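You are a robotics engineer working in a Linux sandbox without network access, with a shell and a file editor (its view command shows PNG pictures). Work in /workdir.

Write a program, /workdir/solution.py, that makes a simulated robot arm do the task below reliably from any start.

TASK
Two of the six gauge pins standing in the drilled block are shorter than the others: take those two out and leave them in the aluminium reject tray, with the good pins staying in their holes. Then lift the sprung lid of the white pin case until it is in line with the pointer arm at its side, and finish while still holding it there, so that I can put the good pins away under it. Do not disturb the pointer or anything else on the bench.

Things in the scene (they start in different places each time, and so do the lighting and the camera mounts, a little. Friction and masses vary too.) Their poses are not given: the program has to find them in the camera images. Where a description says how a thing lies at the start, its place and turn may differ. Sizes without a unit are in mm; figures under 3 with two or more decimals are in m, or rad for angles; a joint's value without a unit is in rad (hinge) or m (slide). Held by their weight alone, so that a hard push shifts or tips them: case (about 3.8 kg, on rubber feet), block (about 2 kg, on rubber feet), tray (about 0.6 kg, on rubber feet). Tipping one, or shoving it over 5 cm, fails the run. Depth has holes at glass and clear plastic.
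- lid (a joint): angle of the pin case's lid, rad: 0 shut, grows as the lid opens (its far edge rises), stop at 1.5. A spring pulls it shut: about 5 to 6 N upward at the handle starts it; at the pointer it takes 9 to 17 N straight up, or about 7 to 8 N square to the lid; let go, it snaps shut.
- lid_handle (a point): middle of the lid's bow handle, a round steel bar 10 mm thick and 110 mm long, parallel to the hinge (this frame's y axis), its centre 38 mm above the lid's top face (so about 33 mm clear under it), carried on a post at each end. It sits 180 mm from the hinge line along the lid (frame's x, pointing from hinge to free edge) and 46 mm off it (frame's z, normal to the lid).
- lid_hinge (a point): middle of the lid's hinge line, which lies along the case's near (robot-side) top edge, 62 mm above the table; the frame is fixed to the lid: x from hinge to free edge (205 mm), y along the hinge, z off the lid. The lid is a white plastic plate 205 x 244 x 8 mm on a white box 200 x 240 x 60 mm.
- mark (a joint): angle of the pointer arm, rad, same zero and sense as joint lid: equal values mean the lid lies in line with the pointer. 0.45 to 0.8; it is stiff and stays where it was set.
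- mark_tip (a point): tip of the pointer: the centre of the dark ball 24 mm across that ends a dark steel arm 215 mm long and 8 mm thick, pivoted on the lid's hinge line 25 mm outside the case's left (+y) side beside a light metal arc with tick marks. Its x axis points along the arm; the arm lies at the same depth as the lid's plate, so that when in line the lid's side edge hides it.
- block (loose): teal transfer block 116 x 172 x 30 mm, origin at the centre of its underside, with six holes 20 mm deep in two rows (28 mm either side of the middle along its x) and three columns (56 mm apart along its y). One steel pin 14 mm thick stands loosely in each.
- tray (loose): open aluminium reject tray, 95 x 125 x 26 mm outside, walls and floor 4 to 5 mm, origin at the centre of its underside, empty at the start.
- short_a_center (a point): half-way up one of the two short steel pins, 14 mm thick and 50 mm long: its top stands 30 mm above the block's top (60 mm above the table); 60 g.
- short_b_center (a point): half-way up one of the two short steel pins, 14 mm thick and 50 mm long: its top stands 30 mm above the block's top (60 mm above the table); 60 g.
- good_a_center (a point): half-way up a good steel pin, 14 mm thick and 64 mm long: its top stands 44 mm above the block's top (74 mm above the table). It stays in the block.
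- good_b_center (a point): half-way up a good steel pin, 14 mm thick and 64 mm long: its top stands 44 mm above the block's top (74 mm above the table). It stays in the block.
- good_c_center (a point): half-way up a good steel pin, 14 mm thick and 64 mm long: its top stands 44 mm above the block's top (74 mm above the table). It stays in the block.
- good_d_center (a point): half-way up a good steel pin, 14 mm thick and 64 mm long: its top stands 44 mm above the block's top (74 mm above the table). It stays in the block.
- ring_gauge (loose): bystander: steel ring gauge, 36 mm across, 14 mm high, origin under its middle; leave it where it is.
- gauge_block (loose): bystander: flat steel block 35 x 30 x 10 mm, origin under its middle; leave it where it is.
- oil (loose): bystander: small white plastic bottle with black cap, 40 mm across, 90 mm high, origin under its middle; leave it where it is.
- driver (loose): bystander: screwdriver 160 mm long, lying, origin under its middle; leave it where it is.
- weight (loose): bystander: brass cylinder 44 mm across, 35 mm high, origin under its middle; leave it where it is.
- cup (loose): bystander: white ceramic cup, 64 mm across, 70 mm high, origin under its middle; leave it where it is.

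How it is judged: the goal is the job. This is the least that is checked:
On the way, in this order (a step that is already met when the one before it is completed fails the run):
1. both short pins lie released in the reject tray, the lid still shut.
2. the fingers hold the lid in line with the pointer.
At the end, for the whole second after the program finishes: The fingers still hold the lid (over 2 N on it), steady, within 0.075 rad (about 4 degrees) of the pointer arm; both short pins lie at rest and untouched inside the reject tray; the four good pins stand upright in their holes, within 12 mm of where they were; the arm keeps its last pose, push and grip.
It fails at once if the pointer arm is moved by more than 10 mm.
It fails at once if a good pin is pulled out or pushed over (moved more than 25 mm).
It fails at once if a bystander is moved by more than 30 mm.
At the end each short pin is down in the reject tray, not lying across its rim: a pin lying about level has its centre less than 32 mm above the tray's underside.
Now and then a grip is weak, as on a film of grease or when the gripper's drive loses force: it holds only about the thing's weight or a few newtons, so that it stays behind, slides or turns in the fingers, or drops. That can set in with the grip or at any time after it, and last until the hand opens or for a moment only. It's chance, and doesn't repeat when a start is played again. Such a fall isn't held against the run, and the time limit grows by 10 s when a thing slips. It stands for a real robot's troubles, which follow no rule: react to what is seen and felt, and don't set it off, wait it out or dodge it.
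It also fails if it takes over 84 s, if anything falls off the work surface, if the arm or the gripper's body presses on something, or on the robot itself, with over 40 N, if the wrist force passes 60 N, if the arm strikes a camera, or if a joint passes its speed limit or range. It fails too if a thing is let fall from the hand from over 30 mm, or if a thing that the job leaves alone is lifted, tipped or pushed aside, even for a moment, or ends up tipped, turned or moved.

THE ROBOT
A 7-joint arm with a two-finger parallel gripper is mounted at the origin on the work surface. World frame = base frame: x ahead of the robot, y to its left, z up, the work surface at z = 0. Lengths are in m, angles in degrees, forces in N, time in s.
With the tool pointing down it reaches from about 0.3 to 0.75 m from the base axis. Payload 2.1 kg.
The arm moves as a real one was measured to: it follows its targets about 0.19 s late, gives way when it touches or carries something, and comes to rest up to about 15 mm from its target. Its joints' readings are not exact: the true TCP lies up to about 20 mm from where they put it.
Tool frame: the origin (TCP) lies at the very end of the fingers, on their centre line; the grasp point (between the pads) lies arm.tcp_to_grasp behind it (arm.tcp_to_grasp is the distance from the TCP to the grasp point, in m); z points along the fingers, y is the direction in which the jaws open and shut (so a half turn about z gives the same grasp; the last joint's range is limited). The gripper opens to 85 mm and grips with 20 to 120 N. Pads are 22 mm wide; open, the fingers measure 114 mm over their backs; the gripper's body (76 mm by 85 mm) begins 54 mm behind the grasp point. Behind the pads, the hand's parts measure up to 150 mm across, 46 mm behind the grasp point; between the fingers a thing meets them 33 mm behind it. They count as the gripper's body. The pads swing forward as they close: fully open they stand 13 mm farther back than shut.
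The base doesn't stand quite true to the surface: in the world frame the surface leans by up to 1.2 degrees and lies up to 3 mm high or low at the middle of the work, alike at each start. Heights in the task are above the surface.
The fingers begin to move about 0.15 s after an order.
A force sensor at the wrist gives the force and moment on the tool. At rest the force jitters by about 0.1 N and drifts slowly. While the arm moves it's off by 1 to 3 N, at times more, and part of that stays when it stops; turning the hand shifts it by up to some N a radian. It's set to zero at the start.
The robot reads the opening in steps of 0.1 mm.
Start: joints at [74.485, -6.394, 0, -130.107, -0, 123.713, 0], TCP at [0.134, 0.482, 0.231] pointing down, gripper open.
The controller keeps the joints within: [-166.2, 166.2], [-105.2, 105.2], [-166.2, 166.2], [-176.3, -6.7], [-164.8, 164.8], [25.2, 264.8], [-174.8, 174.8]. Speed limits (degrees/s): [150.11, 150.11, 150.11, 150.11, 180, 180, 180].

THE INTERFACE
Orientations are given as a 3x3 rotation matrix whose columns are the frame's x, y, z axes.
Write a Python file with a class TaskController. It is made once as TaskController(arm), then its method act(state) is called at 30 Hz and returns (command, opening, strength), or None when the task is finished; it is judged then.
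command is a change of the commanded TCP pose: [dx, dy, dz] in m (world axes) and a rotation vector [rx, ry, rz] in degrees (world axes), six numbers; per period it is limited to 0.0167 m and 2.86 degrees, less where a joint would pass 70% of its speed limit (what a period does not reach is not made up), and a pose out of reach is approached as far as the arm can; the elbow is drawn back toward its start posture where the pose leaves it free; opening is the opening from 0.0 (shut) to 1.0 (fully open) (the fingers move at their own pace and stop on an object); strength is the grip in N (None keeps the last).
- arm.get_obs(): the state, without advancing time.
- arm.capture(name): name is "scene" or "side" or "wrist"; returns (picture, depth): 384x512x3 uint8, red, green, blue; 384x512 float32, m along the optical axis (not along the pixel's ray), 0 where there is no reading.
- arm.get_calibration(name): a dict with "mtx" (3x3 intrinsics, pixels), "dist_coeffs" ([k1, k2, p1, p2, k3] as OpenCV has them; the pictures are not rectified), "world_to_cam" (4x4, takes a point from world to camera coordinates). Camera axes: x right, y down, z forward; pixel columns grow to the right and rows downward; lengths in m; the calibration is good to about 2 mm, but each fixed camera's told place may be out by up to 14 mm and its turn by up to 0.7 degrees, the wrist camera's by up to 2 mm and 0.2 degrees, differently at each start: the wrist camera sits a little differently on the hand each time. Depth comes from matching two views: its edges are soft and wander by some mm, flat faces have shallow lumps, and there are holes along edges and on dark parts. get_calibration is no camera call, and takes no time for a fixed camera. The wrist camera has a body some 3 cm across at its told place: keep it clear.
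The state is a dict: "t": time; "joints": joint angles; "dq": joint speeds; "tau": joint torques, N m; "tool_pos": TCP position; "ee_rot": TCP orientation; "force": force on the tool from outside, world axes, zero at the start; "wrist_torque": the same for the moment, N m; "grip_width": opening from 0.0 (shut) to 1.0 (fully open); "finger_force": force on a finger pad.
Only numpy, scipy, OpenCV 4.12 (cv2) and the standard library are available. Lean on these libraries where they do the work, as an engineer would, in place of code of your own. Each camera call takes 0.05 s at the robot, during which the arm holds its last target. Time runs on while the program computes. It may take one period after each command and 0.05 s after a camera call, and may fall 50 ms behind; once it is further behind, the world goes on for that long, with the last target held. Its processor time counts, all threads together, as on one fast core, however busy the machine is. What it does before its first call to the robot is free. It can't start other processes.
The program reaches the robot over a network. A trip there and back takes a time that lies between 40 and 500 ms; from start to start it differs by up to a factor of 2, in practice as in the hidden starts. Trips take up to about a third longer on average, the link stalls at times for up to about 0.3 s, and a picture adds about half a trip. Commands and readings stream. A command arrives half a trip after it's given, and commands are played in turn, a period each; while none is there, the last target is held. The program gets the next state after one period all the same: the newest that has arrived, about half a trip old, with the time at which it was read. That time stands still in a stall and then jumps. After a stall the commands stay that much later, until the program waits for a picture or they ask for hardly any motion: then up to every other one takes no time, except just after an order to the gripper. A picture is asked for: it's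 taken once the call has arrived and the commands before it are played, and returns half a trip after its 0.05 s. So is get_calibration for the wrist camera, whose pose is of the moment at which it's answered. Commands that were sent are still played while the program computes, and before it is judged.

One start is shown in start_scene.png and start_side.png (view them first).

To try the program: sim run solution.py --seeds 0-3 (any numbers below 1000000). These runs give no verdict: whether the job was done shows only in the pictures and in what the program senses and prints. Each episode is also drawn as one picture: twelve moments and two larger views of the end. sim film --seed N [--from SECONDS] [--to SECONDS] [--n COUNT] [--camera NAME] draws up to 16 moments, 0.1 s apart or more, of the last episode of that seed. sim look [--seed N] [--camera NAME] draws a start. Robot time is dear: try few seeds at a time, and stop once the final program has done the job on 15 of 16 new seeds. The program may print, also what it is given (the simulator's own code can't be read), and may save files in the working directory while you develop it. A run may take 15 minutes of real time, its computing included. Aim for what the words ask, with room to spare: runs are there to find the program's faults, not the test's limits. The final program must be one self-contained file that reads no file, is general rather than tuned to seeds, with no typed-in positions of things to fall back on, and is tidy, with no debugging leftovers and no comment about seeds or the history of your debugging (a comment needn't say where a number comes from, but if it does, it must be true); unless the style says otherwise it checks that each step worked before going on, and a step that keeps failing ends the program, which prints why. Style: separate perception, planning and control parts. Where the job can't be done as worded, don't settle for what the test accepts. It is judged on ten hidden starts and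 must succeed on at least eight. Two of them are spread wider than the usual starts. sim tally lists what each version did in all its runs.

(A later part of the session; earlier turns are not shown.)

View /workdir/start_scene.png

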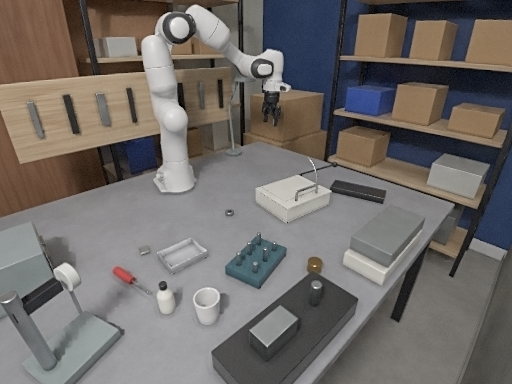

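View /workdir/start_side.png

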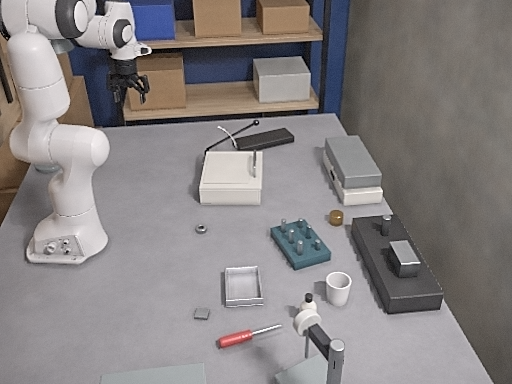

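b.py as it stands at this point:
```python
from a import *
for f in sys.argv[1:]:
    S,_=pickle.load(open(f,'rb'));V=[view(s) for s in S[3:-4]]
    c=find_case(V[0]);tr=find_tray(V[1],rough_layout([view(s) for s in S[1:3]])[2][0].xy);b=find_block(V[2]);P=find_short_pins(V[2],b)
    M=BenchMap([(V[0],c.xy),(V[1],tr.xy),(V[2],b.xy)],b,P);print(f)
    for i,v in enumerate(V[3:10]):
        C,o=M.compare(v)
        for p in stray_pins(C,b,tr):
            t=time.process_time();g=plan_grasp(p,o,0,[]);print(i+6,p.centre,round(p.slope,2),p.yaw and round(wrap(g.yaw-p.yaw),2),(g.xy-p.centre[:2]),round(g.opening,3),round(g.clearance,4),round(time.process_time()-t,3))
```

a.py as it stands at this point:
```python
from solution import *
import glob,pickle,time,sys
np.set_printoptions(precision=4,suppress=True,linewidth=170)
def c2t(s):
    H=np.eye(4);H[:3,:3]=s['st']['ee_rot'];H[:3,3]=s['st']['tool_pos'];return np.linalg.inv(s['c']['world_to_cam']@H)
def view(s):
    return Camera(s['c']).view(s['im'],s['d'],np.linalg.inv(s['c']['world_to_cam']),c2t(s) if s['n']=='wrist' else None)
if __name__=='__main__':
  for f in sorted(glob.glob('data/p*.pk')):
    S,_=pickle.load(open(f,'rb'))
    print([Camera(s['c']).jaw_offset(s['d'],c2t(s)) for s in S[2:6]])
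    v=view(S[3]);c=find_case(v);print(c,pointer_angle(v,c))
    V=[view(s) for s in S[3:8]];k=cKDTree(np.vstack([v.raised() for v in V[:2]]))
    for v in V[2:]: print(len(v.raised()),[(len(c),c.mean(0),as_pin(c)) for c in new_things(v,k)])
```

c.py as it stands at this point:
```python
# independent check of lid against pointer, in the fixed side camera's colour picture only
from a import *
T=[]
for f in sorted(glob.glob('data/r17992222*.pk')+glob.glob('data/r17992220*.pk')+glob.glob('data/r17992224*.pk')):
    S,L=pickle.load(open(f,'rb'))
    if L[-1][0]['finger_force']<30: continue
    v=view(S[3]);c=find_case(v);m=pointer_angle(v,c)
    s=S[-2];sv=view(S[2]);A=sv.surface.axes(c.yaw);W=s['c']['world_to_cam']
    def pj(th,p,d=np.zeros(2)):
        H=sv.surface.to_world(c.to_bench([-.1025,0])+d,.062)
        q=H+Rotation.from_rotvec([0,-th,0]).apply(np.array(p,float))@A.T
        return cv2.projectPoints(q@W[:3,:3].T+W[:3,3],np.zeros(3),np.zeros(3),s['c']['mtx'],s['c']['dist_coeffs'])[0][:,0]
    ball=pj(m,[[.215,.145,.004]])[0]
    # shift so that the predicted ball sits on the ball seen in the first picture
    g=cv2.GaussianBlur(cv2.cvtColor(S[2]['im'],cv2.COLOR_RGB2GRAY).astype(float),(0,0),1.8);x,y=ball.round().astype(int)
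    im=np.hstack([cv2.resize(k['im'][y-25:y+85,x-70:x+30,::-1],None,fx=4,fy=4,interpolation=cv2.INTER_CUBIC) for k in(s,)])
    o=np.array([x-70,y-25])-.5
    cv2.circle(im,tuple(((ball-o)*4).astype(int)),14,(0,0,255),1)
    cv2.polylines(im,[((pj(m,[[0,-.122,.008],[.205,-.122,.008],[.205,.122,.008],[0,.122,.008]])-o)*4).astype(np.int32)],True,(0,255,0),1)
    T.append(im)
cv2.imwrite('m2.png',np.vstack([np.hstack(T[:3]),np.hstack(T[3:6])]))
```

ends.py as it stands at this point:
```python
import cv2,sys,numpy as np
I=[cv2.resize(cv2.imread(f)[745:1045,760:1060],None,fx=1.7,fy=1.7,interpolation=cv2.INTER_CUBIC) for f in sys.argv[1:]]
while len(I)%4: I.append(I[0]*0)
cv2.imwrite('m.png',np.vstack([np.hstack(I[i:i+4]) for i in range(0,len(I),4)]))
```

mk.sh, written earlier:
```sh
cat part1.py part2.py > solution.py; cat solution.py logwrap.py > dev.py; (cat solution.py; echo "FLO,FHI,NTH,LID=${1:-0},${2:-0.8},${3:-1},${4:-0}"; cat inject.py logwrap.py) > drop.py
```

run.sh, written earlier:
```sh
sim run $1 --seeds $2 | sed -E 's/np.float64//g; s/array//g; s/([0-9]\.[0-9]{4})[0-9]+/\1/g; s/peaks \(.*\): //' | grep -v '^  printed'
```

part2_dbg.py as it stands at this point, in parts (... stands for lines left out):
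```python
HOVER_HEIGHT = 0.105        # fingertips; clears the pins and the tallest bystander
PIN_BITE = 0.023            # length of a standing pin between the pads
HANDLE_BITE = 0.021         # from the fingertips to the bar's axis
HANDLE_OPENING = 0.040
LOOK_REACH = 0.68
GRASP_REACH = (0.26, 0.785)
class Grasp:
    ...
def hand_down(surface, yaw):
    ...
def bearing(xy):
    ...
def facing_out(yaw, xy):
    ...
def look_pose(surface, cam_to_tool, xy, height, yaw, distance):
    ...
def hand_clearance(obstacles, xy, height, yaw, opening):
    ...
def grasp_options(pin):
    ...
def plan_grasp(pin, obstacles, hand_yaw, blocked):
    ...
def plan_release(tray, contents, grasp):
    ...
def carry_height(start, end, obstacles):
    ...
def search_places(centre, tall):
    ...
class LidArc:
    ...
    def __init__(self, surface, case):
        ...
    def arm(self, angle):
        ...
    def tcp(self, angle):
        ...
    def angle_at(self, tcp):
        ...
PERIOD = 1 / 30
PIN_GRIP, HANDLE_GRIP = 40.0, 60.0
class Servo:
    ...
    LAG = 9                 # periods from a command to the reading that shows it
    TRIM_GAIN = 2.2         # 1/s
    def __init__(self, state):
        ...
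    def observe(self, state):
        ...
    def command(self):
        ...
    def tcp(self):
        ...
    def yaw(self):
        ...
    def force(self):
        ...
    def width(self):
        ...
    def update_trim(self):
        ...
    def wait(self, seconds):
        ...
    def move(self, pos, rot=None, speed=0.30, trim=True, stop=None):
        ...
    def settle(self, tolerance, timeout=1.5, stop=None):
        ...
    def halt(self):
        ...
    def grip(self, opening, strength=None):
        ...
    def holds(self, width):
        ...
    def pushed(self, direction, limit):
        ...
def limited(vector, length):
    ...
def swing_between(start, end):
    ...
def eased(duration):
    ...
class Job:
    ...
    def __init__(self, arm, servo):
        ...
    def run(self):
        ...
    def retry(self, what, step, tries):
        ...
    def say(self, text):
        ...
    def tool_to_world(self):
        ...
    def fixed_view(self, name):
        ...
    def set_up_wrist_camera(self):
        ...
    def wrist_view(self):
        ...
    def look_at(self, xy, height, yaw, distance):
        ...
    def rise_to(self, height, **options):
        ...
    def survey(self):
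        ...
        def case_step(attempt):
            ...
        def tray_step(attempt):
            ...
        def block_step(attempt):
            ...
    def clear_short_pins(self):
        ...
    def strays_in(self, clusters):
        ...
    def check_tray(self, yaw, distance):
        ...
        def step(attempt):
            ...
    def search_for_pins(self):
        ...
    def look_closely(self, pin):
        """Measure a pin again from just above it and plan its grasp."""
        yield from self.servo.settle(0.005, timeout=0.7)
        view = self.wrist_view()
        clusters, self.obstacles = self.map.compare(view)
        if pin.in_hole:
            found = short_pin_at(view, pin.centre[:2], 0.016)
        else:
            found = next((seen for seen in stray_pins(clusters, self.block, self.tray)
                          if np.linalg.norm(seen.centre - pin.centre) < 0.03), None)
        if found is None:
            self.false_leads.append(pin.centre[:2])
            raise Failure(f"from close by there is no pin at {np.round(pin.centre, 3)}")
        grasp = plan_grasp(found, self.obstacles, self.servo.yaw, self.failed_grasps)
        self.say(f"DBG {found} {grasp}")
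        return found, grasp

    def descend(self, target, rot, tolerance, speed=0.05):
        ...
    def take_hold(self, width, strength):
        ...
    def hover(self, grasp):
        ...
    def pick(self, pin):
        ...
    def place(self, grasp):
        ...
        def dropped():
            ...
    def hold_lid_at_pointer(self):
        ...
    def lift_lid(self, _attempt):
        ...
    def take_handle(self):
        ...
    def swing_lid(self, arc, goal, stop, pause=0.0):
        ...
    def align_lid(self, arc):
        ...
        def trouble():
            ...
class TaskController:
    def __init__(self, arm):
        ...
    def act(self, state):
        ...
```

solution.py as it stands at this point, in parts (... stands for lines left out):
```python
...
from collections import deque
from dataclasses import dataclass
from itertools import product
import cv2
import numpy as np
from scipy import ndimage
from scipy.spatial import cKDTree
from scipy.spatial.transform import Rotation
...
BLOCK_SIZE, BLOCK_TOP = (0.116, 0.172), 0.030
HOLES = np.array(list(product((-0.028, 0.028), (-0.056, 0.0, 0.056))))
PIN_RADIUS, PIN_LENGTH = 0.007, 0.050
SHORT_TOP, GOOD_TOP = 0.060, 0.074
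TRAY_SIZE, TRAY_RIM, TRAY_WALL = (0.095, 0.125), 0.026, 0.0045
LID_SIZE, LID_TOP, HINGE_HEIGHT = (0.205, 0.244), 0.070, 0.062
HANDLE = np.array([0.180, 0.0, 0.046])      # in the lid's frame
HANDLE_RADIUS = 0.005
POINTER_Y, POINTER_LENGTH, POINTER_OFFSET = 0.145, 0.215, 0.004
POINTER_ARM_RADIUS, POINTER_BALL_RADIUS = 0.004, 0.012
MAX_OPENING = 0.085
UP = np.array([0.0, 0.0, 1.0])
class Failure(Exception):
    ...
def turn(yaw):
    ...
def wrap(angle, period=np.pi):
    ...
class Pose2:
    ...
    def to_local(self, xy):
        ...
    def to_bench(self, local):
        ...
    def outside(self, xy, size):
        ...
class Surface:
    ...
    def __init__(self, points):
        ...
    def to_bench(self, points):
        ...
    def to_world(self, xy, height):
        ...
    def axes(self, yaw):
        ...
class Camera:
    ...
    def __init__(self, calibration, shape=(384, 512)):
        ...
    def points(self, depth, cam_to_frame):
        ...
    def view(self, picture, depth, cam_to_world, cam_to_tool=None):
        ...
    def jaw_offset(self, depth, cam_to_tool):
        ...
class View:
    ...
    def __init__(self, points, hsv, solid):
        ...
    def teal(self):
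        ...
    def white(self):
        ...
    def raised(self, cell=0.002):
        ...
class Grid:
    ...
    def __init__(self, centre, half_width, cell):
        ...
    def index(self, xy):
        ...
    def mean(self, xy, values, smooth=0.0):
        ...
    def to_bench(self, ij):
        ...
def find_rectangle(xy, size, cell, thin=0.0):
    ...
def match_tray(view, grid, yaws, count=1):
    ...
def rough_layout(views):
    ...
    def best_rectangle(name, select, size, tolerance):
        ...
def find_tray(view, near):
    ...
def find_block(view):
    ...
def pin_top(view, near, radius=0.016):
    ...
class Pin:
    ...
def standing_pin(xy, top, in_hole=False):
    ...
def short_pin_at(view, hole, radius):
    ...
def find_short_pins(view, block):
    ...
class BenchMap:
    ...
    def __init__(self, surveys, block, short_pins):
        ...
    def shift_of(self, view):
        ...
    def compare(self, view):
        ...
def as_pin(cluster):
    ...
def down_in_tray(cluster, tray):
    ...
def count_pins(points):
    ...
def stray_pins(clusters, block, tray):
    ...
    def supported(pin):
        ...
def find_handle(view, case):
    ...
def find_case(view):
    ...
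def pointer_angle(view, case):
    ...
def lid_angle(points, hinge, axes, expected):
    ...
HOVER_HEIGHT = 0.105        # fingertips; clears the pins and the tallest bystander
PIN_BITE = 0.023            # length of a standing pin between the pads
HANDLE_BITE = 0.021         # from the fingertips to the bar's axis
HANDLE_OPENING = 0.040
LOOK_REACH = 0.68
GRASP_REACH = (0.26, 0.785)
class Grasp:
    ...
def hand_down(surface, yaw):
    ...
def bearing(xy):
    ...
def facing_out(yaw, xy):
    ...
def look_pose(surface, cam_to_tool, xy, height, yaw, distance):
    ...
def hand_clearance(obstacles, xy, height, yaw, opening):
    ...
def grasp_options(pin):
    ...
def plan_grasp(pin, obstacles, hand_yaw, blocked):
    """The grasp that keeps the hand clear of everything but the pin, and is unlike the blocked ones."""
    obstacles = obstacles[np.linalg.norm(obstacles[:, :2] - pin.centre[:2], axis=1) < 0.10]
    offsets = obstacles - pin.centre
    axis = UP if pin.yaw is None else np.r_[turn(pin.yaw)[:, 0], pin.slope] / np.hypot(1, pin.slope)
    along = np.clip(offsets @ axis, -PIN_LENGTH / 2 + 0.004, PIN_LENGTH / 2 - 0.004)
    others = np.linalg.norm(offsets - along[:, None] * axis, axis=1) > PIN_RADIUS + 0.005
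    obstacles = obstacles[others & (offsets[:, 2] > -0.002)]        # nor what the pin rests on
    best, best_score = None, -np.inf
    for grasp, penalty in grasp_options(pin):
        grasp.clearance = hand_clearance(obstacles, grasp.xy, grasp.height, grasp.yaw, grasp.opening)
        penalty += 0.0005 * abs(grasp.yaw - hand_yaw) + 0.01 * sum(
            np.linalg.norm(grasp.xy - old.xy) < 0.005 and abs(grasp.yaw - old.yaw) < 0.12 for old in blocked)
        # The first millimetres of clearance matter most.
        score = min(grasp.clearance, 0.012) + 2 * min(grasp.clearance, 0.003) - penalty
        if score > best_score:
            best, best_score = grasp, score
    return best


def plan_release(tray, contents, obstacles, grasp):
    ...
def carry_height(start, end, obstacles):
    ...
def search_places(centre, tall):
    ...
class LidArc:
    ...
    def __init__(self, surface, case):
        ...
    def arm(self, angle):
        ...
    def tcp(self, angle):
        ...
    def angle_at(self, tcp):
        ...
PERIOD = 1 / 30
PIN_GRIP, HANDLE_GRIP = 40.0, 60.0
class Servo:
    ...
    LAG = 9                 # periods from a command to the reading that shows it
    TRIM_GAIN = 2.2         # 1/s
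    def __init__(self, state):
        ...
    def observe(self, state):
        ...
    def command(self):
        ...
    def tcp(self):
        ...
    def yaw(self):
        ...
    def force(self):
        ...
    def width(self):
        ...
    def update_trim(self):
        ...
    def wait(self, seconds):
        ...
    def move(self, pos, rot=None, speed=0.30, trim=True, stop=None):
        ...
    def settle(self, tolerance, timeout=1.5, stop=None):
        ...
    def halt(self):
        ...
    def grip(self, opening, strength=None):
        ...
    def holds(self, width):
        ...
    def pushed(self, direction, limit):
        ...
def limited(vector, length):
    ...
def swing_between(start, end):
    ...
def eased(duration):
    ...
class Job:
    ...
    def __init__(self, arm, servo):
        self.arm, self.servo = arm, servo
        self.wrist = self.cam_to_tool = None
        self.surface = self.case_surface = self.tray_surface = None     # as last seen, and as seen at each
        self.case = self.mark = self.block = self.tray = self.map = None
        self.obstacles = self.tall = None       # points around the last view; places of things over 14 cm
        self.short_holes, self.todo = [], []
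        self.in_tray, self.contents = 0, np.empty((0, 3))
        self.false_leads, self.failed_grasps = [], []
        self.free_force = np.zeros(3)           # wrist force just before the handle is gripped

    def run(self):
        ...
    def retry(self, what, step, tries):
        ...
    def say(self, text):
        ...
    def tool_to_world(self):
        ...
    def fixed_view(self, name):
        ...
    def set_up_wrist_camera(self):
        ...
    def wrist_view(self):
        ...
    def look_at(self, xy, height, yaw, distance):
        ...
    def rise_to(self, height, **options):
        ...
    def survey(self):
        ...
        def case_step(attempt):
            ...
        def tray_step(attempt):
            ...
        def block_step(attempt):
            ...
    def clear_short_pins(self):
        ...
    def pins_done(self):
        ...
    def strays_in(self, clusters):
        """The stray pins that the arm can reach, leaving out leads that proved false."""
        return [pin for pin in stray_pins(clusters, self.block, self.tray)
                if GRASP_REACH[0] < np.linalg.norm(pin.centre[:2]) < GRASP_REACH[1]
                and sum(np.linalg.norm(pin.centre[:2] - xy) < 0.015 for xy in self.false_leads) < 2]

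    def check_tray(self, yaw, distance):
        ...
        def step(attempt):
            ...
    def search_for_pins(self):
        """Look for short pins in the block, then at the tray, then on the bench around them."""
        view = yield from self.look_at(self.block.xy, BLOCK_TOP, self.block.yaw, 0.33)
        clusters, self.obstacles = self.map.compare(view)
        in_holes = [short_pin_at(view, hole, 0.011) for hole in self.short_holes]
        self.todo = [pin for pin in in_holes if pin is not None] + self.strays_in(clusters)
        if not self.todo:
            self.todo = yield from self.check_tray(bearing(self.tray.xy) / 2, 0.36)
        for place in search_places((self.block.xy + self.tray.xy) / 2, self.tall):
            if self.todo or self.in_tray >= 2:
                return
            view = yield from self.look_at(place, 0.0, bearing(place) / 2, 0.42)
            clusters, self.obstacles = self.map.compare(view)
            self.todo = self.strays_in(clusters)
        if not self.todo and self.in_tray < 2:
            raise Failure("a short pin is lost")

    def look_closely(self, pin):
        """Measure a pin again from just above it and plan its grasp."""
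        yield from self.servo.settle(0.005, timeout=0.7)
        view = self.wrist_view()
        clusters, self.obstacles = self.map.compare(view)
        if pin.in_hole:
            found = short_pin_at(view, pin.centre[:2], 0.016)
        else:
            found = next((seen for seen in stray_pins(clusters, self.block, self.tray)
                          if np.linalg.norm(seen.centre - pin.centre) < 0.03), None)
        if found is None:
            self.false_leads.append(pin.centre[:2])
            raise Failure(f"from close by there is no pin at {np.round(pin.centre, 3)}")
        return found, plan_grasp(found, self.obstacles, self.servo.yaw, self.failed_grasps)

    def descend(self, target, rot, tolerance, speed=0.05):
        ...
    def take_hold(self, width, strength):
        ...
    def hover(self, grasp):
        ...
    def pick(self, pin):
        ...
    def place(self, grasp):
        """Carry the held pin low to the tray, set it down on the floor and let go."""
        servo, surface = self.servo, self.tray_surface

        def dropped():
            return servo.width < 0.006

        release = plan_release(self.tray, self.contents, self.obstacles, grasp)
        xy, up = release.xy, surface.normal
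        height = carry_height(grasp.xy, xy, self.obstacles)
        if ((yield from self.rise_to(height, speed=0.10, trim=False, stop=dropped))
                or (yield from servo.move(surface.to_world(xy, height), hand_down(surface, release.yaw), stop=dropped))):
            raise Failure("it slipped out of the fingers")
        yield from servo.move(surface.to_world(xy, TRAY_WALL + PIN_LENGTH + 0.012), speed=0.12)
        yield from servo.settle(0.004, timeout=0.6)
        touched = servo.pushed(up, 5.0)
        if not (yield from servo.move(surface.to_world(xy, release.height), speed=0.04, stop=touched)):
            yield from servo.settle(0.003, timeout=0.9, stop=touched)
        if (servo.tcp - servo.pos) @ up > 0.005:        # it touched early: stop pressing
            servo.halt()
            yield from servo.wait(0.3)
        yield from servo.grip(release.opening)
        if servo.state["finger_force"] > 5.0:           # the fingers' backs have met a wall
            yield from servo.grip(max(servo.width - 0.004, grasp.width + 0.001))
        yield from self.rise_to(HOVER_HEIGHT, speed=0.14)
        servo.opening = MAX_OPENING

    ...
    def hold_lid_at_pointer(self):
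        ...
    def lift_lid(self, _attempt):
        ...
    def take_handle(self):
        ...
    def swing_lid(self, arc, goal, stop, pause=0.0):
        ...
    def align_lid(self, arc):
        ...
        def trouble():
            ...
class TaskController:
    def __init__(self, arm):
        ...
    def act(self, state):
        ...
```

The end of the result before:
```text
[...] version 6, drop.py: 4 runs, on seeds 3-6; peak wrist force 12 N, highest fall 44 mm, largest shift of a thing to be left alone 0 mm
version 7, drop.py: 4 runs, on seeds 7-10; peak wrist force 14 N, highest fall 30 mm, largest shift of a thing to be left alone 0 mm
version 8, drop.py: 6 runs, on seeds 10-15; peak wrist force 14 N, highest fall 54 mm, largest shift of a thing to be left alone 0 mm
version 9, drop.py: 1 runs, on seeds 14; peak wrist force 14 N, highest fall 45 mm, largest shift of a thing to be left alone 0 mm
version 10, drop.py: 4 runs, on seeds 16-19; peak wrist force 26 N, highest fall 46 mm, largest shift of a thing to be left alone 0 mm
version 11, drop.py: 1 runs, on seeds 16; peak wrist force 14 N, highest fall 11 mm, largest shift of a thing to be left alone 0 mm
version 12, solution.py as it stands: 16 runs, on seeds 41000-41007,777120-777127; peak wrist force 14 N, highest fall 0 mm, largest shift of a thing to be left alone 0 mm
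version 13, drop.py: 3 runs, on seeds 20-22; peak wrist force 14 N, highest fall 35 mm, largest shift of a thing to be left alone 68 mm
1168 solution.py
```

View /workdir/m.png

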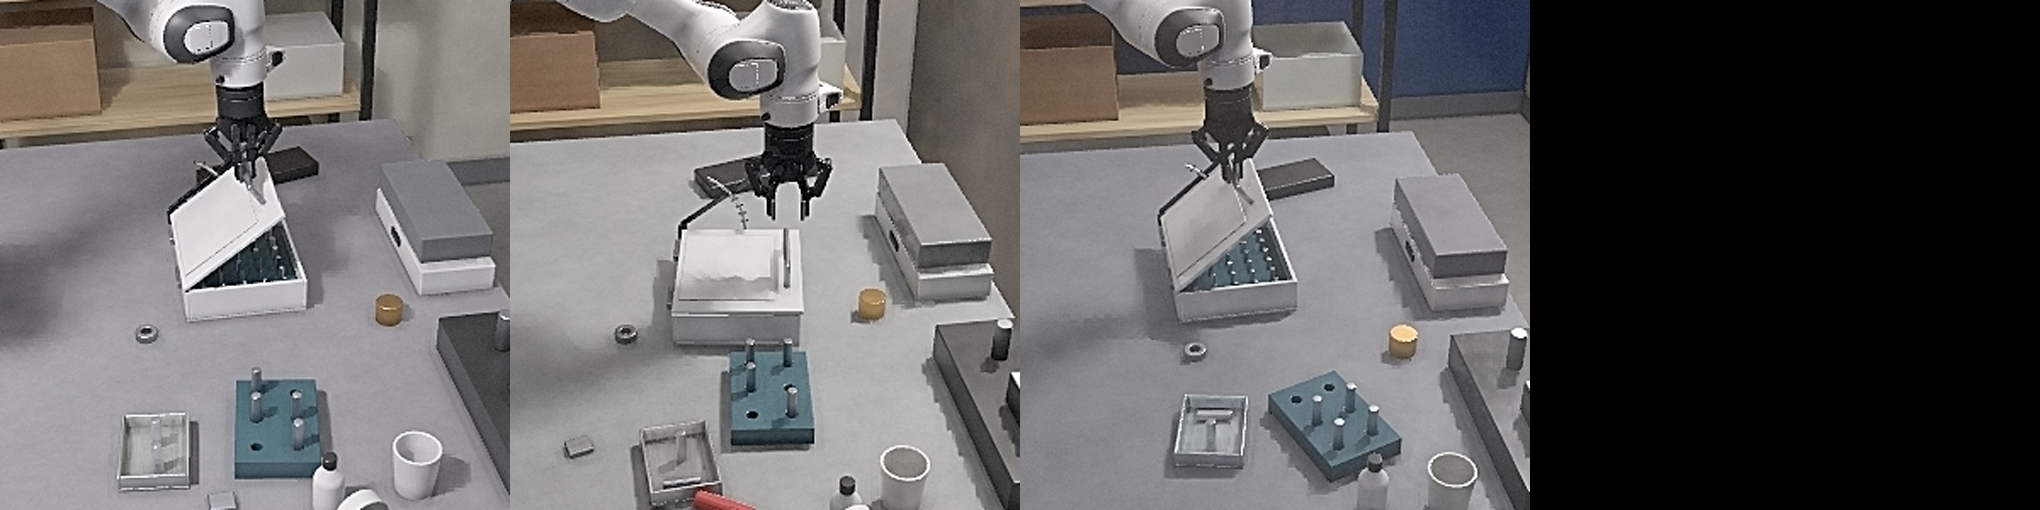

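```bash
cd /workdir; python3 - <<'E'
import pickle,cv2,numpy as np
S,L=pickle.load(open('data/r1799223271_25537.pk','rb'))
I=[]
for s in S[9:-2]:
    im=np.ascontiguousarray(s['im'][...,::-1]);cv2.putText(im,f"{s['st']['t']:.1f} {np.round(s['st']['tool_pos'],2)}",(5,20),0,.7,(0,255,255),2);I.append(im)
while len(I)%4:I.append(I[0]*0)
cv2.imwrite('m.png',np.vstack([np.hstack(I[i:i+4]) for i in range(0,len(I),4)]))
E
sed -i 's/V\[3:10\]/V[3:]/' b.py; python3 b.py data/r1799223271_25537.pk; grep -E "^(def|class) " solution.py | sort | uniq -d; wc -l part1.py part2.py
```

View /workdir/m.png

```text
data/r1799223271_25537.pk
9 [ 0.5758 -0.3495  0.0061] -0.03 0.0 [0.0093 0.013 ] 0.034 0.0068 0.018
11 [ 0.5799 -0.3483  0.0066] -0.03 0.0 [0.0047 0.0065] 0.034 0.0026 0.016
12 [ 0.5794 -0.3595  0.0068] -0.01 -1.42 [-0.0049  0.0034] 0.064 -0.006 0.021
13 [ 0.5809 -0.3502  0.0063] -0.05 -1.57 [0. 0.] 0.064 0.0129 0.021
15 [ 0.5798 -0.3519  0.0065] -0.05 -1.57 [-0.0025  0.0017] 0.064 0.0136 0.022
16 [ 0.5757 -0.3594  0.0065] 0.02 0.25 [0.0095 0.0129] 0.04 0.002 0.022
  485 part1.py
  683 part2.py
 1168 total
```

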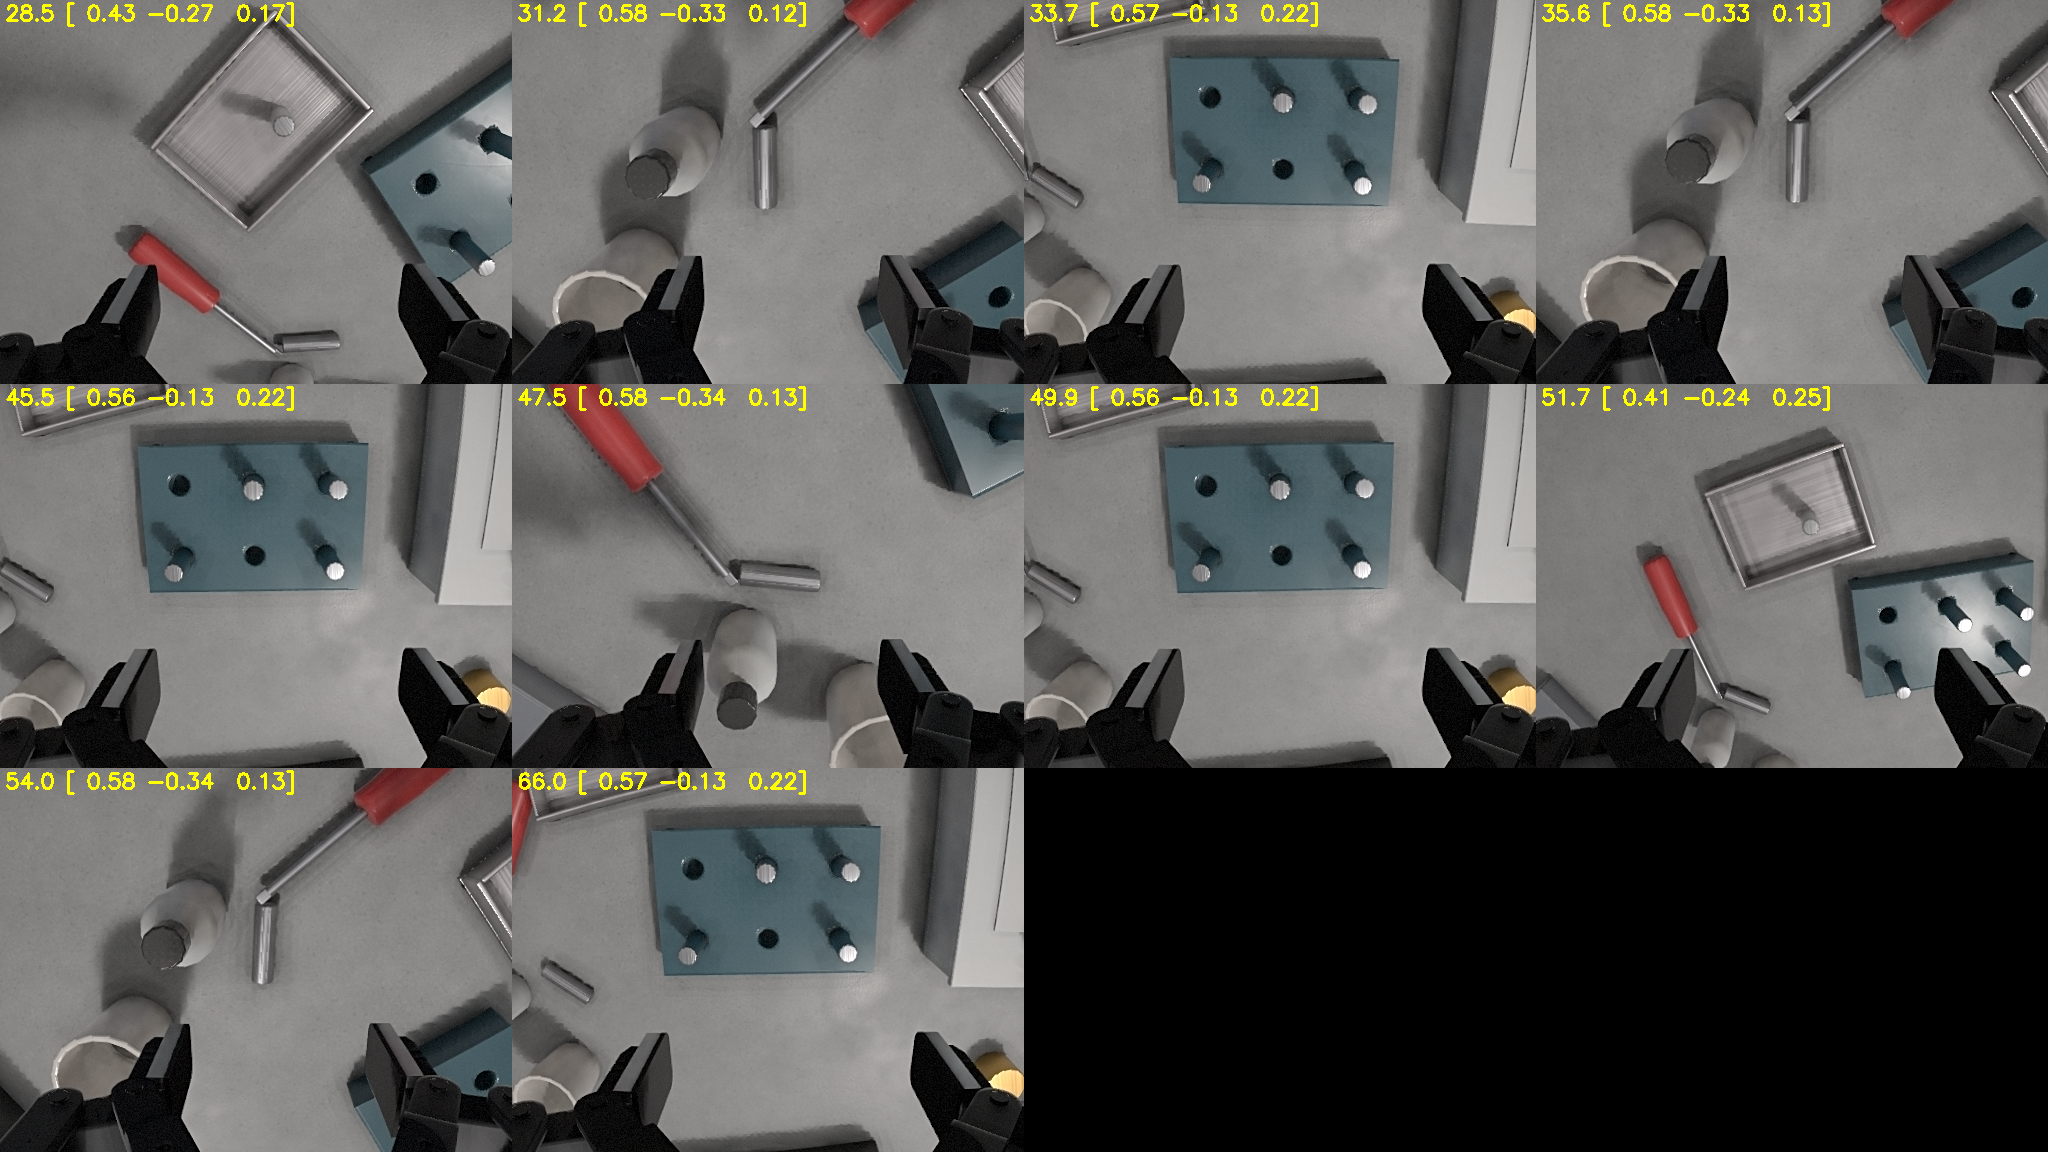

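```bash
cd /workdir; cat > c.py <<'E'
from a import *
S,L=pickle.load(open('data/r1799223271_25537.pk','rb'))
off=Camera(S[0]['c']).jaw_offset(S[0]['d'],c2t(S[0]))
def vw(s):
    T=c2t(s);T[1,3]-=off;H=np.eye(4);H[:3,:3]=s['st']['ee_rot'];H[:3,3]=s['st']['tool_pos'];return Camera(s['c']).view(s['im'],s['d'],H@T,T)
V={i:vw(S[i]) for i in range(3,19)}
c=find_case(V[3]);tr=find_tray(V[4],rough_layout([view(s) for s in S[1:3]])[2][0].xy);b=find_block(V[5]);M=BenchMap([(V[3],c.xy),(V[4],tr.xy),(V[5],b.xy)],b,find_short_pins(V[5],b))
F=[]
for i in(10,12,14,17):
    C,o=M.compare(V[i])
    for k in C: print(i,len(k),k.mean(0),np.ptp(k,axis=0),as_pin(k))
    for p in stray_pins(C,b,tr): g=plan_grasp(p,o,bearing(S[i]['st']['ee_rot'][:2,0]),F);F.append(g);print('   ',g)
for l in L:
    if 60.5<l[0]['t']<62 and int(l[0]['t']*30)%6==0: print(round(l[0]['t'],1),l[0]['tool_pos'],round(bearing(l[3][:2,0]),2),l[0]['grip_width']*85,l[0]['force'])
E
python3 c.py | sed -E 's/np.float64//g; s/array//g; s/([0-9]\.[0-9]{4})[0-9]+/\1/g'
```

```text
10 212 [ 0.4854 -0.3845  0.021 ] [0.0316 0.0187 0.0135] Pin(centre=([ 0.4889, -0.3837,  0.0121]), yaw=(-3.0925), slope=(0.7537), in_hole=False)
10 42 [ 0.5289 -0.3814  0.0153] [0.0165 0.0039 0.0037] Pin(centre=([ 0.5289, -0.3814, -0.0083]), yaw=None, slope=0.0, in_hole=False)
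10 311 [ 0.5751 -0.3589  0.013 ] [0.0557 0.0482 0.0088] None
10 385 [ 0.5964 -0.4002  0.0688] [0.0264 0.0329 0.0382] None
10 361 [ 0.6629 -0.3676  0.0449] [0.0127 0.0203 0.0626] None
10 261 [ 0.7119 -0.353   0.0244] [0.0087 0.0179 0.0357] None
12 266 [ 0.4896 -0.3843  0.0203] [0.0436 0.0203 0.0127] Pin(centre=([ 0.4953, -0.3836,  0.0115]), yaw=(-3.1034), slope=(0.4586), in_hole=False)
12 72 [ 0.5393 -0.3819  0.0153] [0.0256 0.005  0.0041] Pin(centre=([ 0.5393, -0.3819, -0.0083]), yaw=None, slope=0.0, in_hole=False)
12 283 [ 0.5806 -0.3563  0.0126] [0.0406 0.0472 0.0074] Pin(centre=([ 0.5787, -0.3592,  0.0067]), yaw=(0.9492), slope=(-0.0067), in_hole=False)
12 368 [ 0.5989 -0.4     0.0694] [0.0255 0.0312 0.0373] None
12 108 [ 0.6623 -0.3679  0.0553] [0.0068 0.0099 0.061 ] Pin(centre=([ 0.6617, -0.3676,  0.0435]), yaw=None, slope=0.0, in_hole=False)
12 658 [ 0.7123 -0.3585  0.0378] [0.0153 0.0421 0.0633] None
12 36 [ 0.8184 -0.3711  0.0124] [0.0043 0.0081 0.0141] Pin(centre=([ 0.819 , -0.3705, -0.0069]), yaw=None, slope=0.0, in_hole=False)
    Grasp(xy=([ 0.5738, -0.3557]), height=(0.0017), yaw=(-0.4714), opening=0.064, width=0.05, below=0.002, clearance=(-0.0061))
14 124 [ 0.4843 -0.3783  0.0221] [0.0186 0.0184 0.0124] Pin(centre=([ 0.4829, -0.379 ,  0.0002]), yaw=None, slope=0.0, in_hole=False)
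14 46 [ 0.5303 -0.3767  0.0149] [0.0187 0.0035 0.0051] Pin(centre=([ 0.5303, -0.3767, -0.0086]), yaw=None, slope=0.0, in_hole=False)
14 653 [ 0.5529 -0.5418  0.0227] [0.0394 0.0471 0.0259] None
14 205 [ 0.5864 -0.3431  0.0121] [0.0283 0.0296 0.0074] None
14 609 [ 0.5949 -0.3876  0.061 ] [0.0306 0.0288 0.0823] None
14 317 [ 0.6605 -0.3521  0.0488] [0.0078 0.0217 0.0609] None
14 171 [ 0.7134 -0.3548  0.0324] [0.0069 0.0128 0.0398] None
17 222 [ 0.4807 -0.3861  0.0222] [0.0223 0.0204 0.0138] Pin(centre=([ 0.4805, -0.3847,  0.0005]), yaw=None, slope=0.0, in_hole=False)
17 57 [ 0.5061 -0.3836  0.015 ] [0.0212 0.0041 0.005 ] Pin(centre=([ 0.5061, -0.3836, -0.0085]), yaw=None, slope=0.0, in_hole=False)
17 55 [ 0.5401 -0.3814  0.0147] [0.0201 0.0051 0.0044] Pin(centre=([ 0.5401, -0.3814, -0.0086]), yaw=None, slope=0.0, in_hole=False)
17 314 [ 0.5796 -0.3587  0.0125] [0.0434 0.0462 0.0088] Pin(centre=([ 0.5786, -0.3605,  0.0066]), yaw=(0.9164), slope=(-0.0031), in_hole=False)
17 389 [ 0.5976 -0.4009  0.0697] [0.0278 0.0347 0.0412] None
17 246 [ 0.6642 -0.371   0.0486] [0.0109 0.0179 0.0613] None
17 298 [ 0.7129 -0.3556  0.0278] [0.0099 0.0207 0.0448] None
17 76 [ 0.8171 -0.3712  0.0159] [0.0055 0.0113 0.0199] Pin(centre=([ 0.8177, -0.3694, -0.0012]), yaw=None, slope=0.0, in_hole=False)
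    Grasp(xy=([ 0.5738, -0.3569]), height=(0.0016), yaw=(-0.6543), opening=0.064, width=0.05, below=0.002, clearance=(-0.0143))
60.6 [ 0.5762 -0.3585  0.0197] -0.65 63.9341 [-0.161  -0.6639  3.7212]
60.8 [ 0.5765 -0.3587  0.0196] -0.65 63.9341 [-0.047  -0.5466  4.2693]
61.0 [ 0.5768 -0.3589  0.0195] -0.65 63.9341 [-0.5117 -0.4514  5.0205]
61.2 [ 0.5773 -0.3591  0.0194] -0.65 63.9341 [-0.2495 -0.5327  6.6527]
61.4 [ 0.5814 -0.3585  0.0237] -0.65 41.1314 [-0.8841 -1.1394 13.4908]
61.6 [ 0.5813 -0.361   0.0263] -0.65 11.1127 [-0.4791 -0.6522 11.6189]
61.8 [ 0.5802 -0.3622  0.026 ] -0.65 0.1443 [-0.3773 -0.6551 10.7793]
```

```bash
cd /workdir; python3 - <<'E'
def rep(a,b):
    global s
    assert s.count(a)==1,a
    s=s.replace(a,b)
s=open('part2.py').read()
rep("""        return found, plan_grasp(found, self.obstacles, self.servo.yaw, self.failed_grasps)""",
"""        grasp = plan_grasp(found, self.obstacles, self.servo.yaw, self.failed_grasps)
        if grasp.clearance <= 0:
            self.dead_ends.append(pin.centre[:2])
            raise Failure(f"the pin at {np.round(found.centre, 3)} cannot be taken without touching something else")
        return found, grasp""")
s=s.replace("false_leads","dead_ends")
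rep("leaving out leads that proved false.","leaving out places that have twice led nowhere.")
rep('raise Failure("a short pin is lost")','raise Failure("a short pin is missing from the tray, and none is in sight that can be taken")')
rep("2 * min(grasp.clearance, 0.003) - penalty\n","2 * min(grasp.clearance, 0.003) - penalty - (grasp.clearance <= 0)\n")
rep("# The first millimetres of clearance matter most.","# The first millimetres of clearance matter most, and any free grasp beats one that overlaps.")
rep("carry_height(grasp.xy, xy, self.obstacles)","carry_height(grasp.xy, xy, np.vstack([self.obstacles, self.contents]))")
open('part2.py','w').write(s)
E
sh mk.sh 1.17 1.19 2 0; md5sum solution.py; sh run.sh drop.py 21; sh run.sh solution.py 250300-250307
```

```bash
cd /workdir; sh run.sh solution.py 903010-903017; python3 ends.py pics/film_*_25030*.png pics/film_*_90301*.png; python3 -c "
import cv2;i=cv2.imread('m.png');cv2.imwrite('m.png',cv2.resize(i,None,fx=.85,fy=.85,interpolation=cv2.INTER_AREA))"; sim tally | tail -3
```

View /workdir/m.png

```text
4ff84bd3871ce341c474f8cf79f13150  solution.py
seed 21: ran (49.48 s, 1.24 s of it while the program computed)
  {'wrist_N': 12.75, 'joint_speed': 0.35}
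    [  7.7 s] found everything; the pointer stands at 0.634 rad
    [ 17.9 s] 1 pin(s) in the tray
    [ 23.8 s] INJECT pin at 1.17
    [ 24.3 s] moving a pin: it slipped out of the fingers
    [ 37.8 s] 2 pin(s) in the tray
    [ 47.8 s] holding the lid at 0.633 rad
    data/r1799223499_29318.pk
1 run
seed 250300: ran (42.16 s, 0.89 s of it while the program computed)
  {'wrist_N': 10.98, 'joint_speed': 0.41}
    [  7.4 s] found everything; the pointer stands at 0.460 rad
    [ 17.8 s] 1 pin(s) in the tray
    [ 30.3 s] 2 pin(s) in the tray
    [ 40.8 s] holding the lid at 0.454 rad
seed 250301: ran (41.41 s, 0.93 s of it while the program computed)
  {'wrist_N': 9.99, 'joint_speed': 0.51}
    [  7.5 s] found everything; the pointer stands at 0.468 rad
    [ 17.4 s] 1 pin(s) in the tray
    [ 29.8 s] 2 pin(s) in the tray
    [ 40.0 s] holding the lid at 0.466 rad
seed 250302: ran (41.65 s, 1.01 s of it while the program computed)
  {'wrist_N': 11.76, 'joint_speed': 0.36}
    [  7.1 s] found everything; the pointer stands at 0.539 rad
    [ 18.8 s] 1 pin(s) in the tray
    [ 29.9 s] 2 pin(s) in the tray
    [ 40.3 s] holding the lid at 0.538 rad
seed 250303: ran (39.99 s, 1.0 s of it while the program computed)
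  {'wrist_N': 11.13, 'joint_speed': 0.35}
    [  7.5 s] found everything; the pointer stands at 0.449 rad
    [ 17.7 s] 1 pin(s) in the tray
    [ 28.9 s] 2 pin(s) in the tray
    [ 38.6 s] holding the lid at 0.449 rad
seed 250304: ran (40.79 s, 0.97 s of it while the program computed)
  {'wrist_N': 13.29, 'joint_speed': 0.36}
    [  7.3 s] found everything; the pointer stands at 0.599 rad
    [ 17.3 s] 1 pin(s) in the tray
    [ 29.2 s] 2 pin(s) in the tray
    [ 39.4 s] holding the lid at 0.593 rad
seed 250305: ran (41.57 s, 0.94 s of it while the program computed)
  {'wrist_N': 10.92, 'joint_speed': 0.49}
    [  7.5 s] found everything; the pointer stands at 0.583 rad
    [ 17.6 s] 1 pin(s) in the tray
    [ 29.7 s] 2 pin(s) in the tray
    [ 40.2 s] holding the lid at 0.580 rad
seed 250306: ran (51.43 s, 1.1 s of it while the program computed)
  {'wrist_N': 10.64, 'joint_speed': 0.45}
    [  8.3 s] found everything; the pointer stands at 0.567 rad
    [ 15.5 s] moving a pin: it slipped out of the fingers
    [ 27.1 s] 1 pin(s) in the tray
    [ 39.0 s] 2 pin(s) in the tray
    [ 50.0 s] holding the lid at 0.563 rad
seed 250307: ran (44.97 s, 0.99 s of it while the program computed)
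  {'wrist_N': 11.36, 'joint_speed': 0.36}
    [  8.9 s] found everything; the pointer stands at 0.762 rad
    [ 20.2 s] 1 pin(s) in the tray
    [ 32.4 s] 2 pin(s) in the tray
    [ 43.6 s] holding the lid at 0.756 rad
8 run
```

```text
seed 903010: ran (38.23 s, 1.01 s of it while the program computed)
  {'wrist_N': 12.29, 'joint_speed': 0.44}
    [  7.1 s] found everything; the pointer stands at 0.548 rad
    [ 16.8 s] 1 pin(s) in the tray
    [ 27.0 s] 2 pin(s) in the tray
    [ 36.9 s] holding the lid at 0.542 rad
seed 903011: ran (50.74 s, 1.07 s of it while the program computed)
  {'wrist_N': 10.56, 'joint_speed': 0.34}
    [  7.8 s] found everything; the pointer stands at 0.544 rad
    [ 18.5 s] 1 pin(s) in the tray
    [ 26.3 s] moving a pin: it slipped out of the fingers
    [ 39.4 s] 2 pin(s) in the tray
    [ 49.4 s] holding the lid at 0.542 rad
seed 903012: ran (42.44 s, 1.07 s of it while the program computed)
  {'wrist_N': 14.01, 'joint_speed': 0.38}
    [  8.6 s] found everything; the pointer stands at 0.652 rad
    [ 19.1 s] 1 pin(s) in the tray
    [ 30.7 s] 2 pin(s) in the tray
    [ 41.1 s] holding the lid at 0.649 rad
seed 903013: ran (55.87 s, 1.34 s of it while the program computed)
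  {'wrist_N': 11.13, 'joint_speed': 0.47}
    [  7.8 s] found everything; the pointer stands at 0.767 rad
    [ 12.7 s] moving a pin: it slipped out of the fingers
    [ 24.6 s] 1 pin(s) in the tray
    [ 30.5 s] moving a pin: it slipped out of the fingers
    [ 43.6 s] 2 pin(s) in the tray
    [ 54.5 s] holding the lid at 0.759 rad
seed 903014: ran (43.21 s, 0.94 s of it while the program computed)
  {'wrist_N': 14.29, 'joint_speed': 0.39}
    [  8.5 s] found everything; the pointer stands at 0.505 rad
    [ 19.0 s] 1 pin(s) in the tray
    [ 31.5 s] 2 pin(s) in the tray
    [ 41.8 s] holding the lid at 0.505 rad
seed 903015: ran (44.11 s, 1.27 s of it while the program computed)
  {'wrist_N': 10.17, 'joint_speed': 0.44}
    [  8.2 s] found everything; the pointer stands at 0.496 rad
    [ 18.8 s] 1 pin(s) in the tray
    [ 32.2 s] 2 pin(s) in the tray
    [ 42.8 s] holding the lid at 0.496 rad
seed 903016: ran (42.34 s, 0.94 s of it while the program computed)
  {'wrist_N': 11.19, 'joint_speed': 0.36}
    [  8.5 s] found everything; the pointer stands at 0.462 rad
    [ 19.4 s] 1 pin(s) in the tray
    [ 31.1 s] 2 pin(s) in the tray
    [ 41.0 s] holding the lid at 0.461 rad
seed 903017: ran (43.65 s, 1.12 s of it while the program computed)
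  {'wrist_N': 12.24, 'joint_speed': 0.43}
    [  8.4 s] found everything; the pointer stands at 0.674 rad
    [ 19.8 s] 1 pin(s) in the tray
    [ 31.9 s] 2 pin(s) in the tray
    [ 42.3 s] holding the lid at 0.671 rad
8 run
version 13, drop.py: 3 runs, on seeds 20-22; peak wrist force 14 N, highest fall 35 mm, largest shift of a thing to be left alone 68 mm
version 14, drop.py: 1 runs, on seeds 21; peak wrist force 13 N, highest fall 30 mm, largest shift of a thing to be left alone 0 mm
version 15, solution.py as it stands: 16 runs, on seeds 250300-250307,903010-903017; peak wrist force 14 N, highest fall 0 mm, largest shift of a thing to be left alone 0 mm
```

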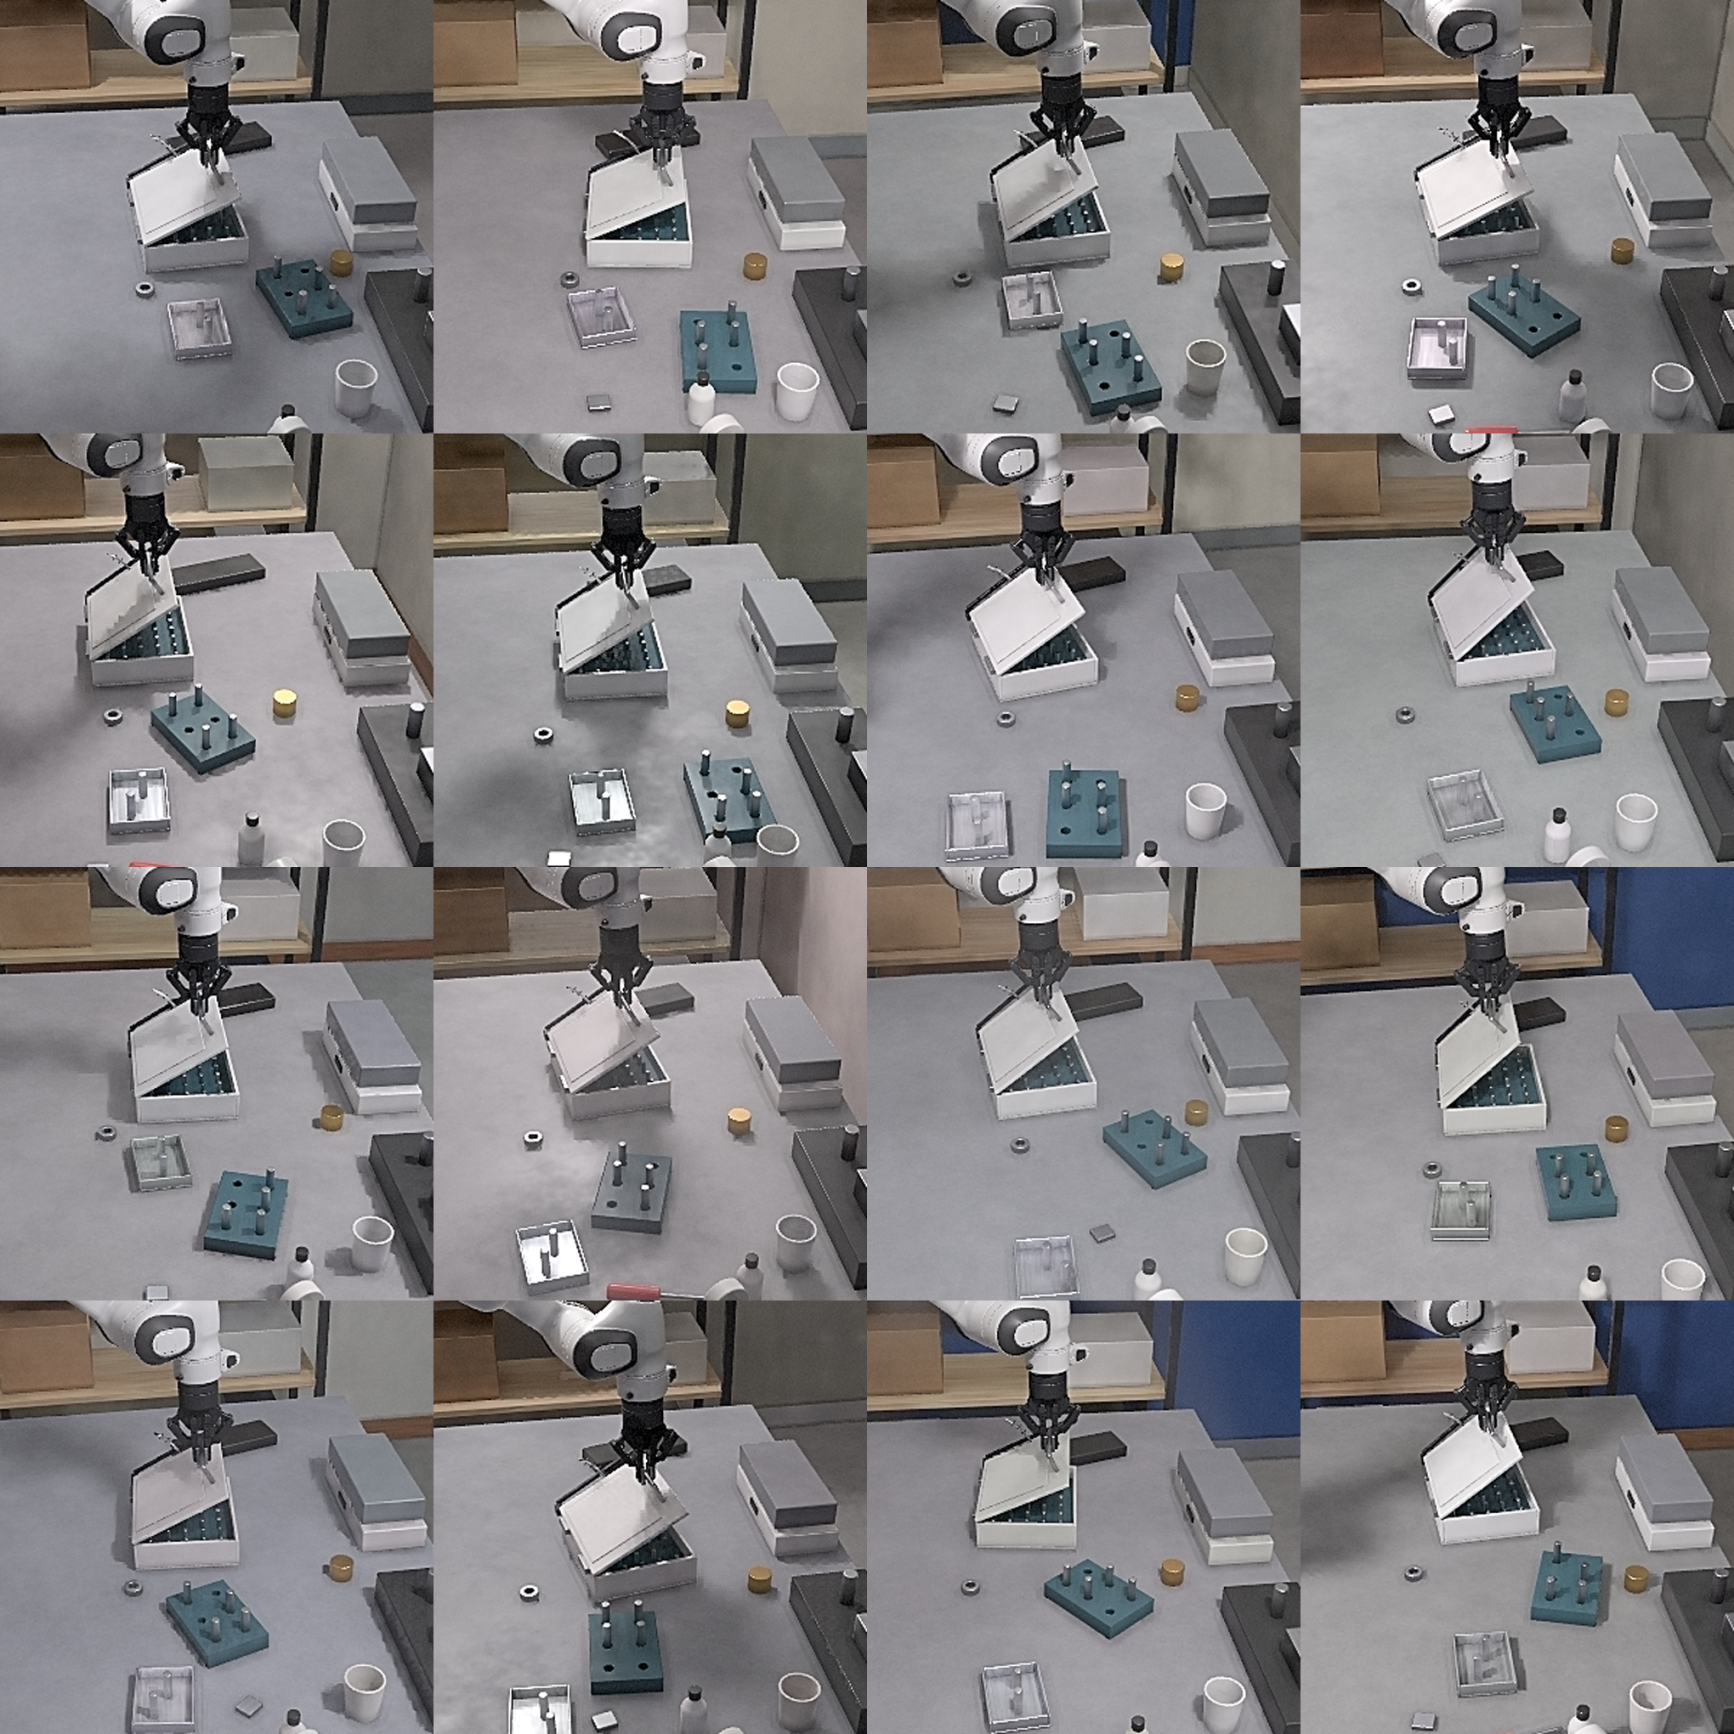

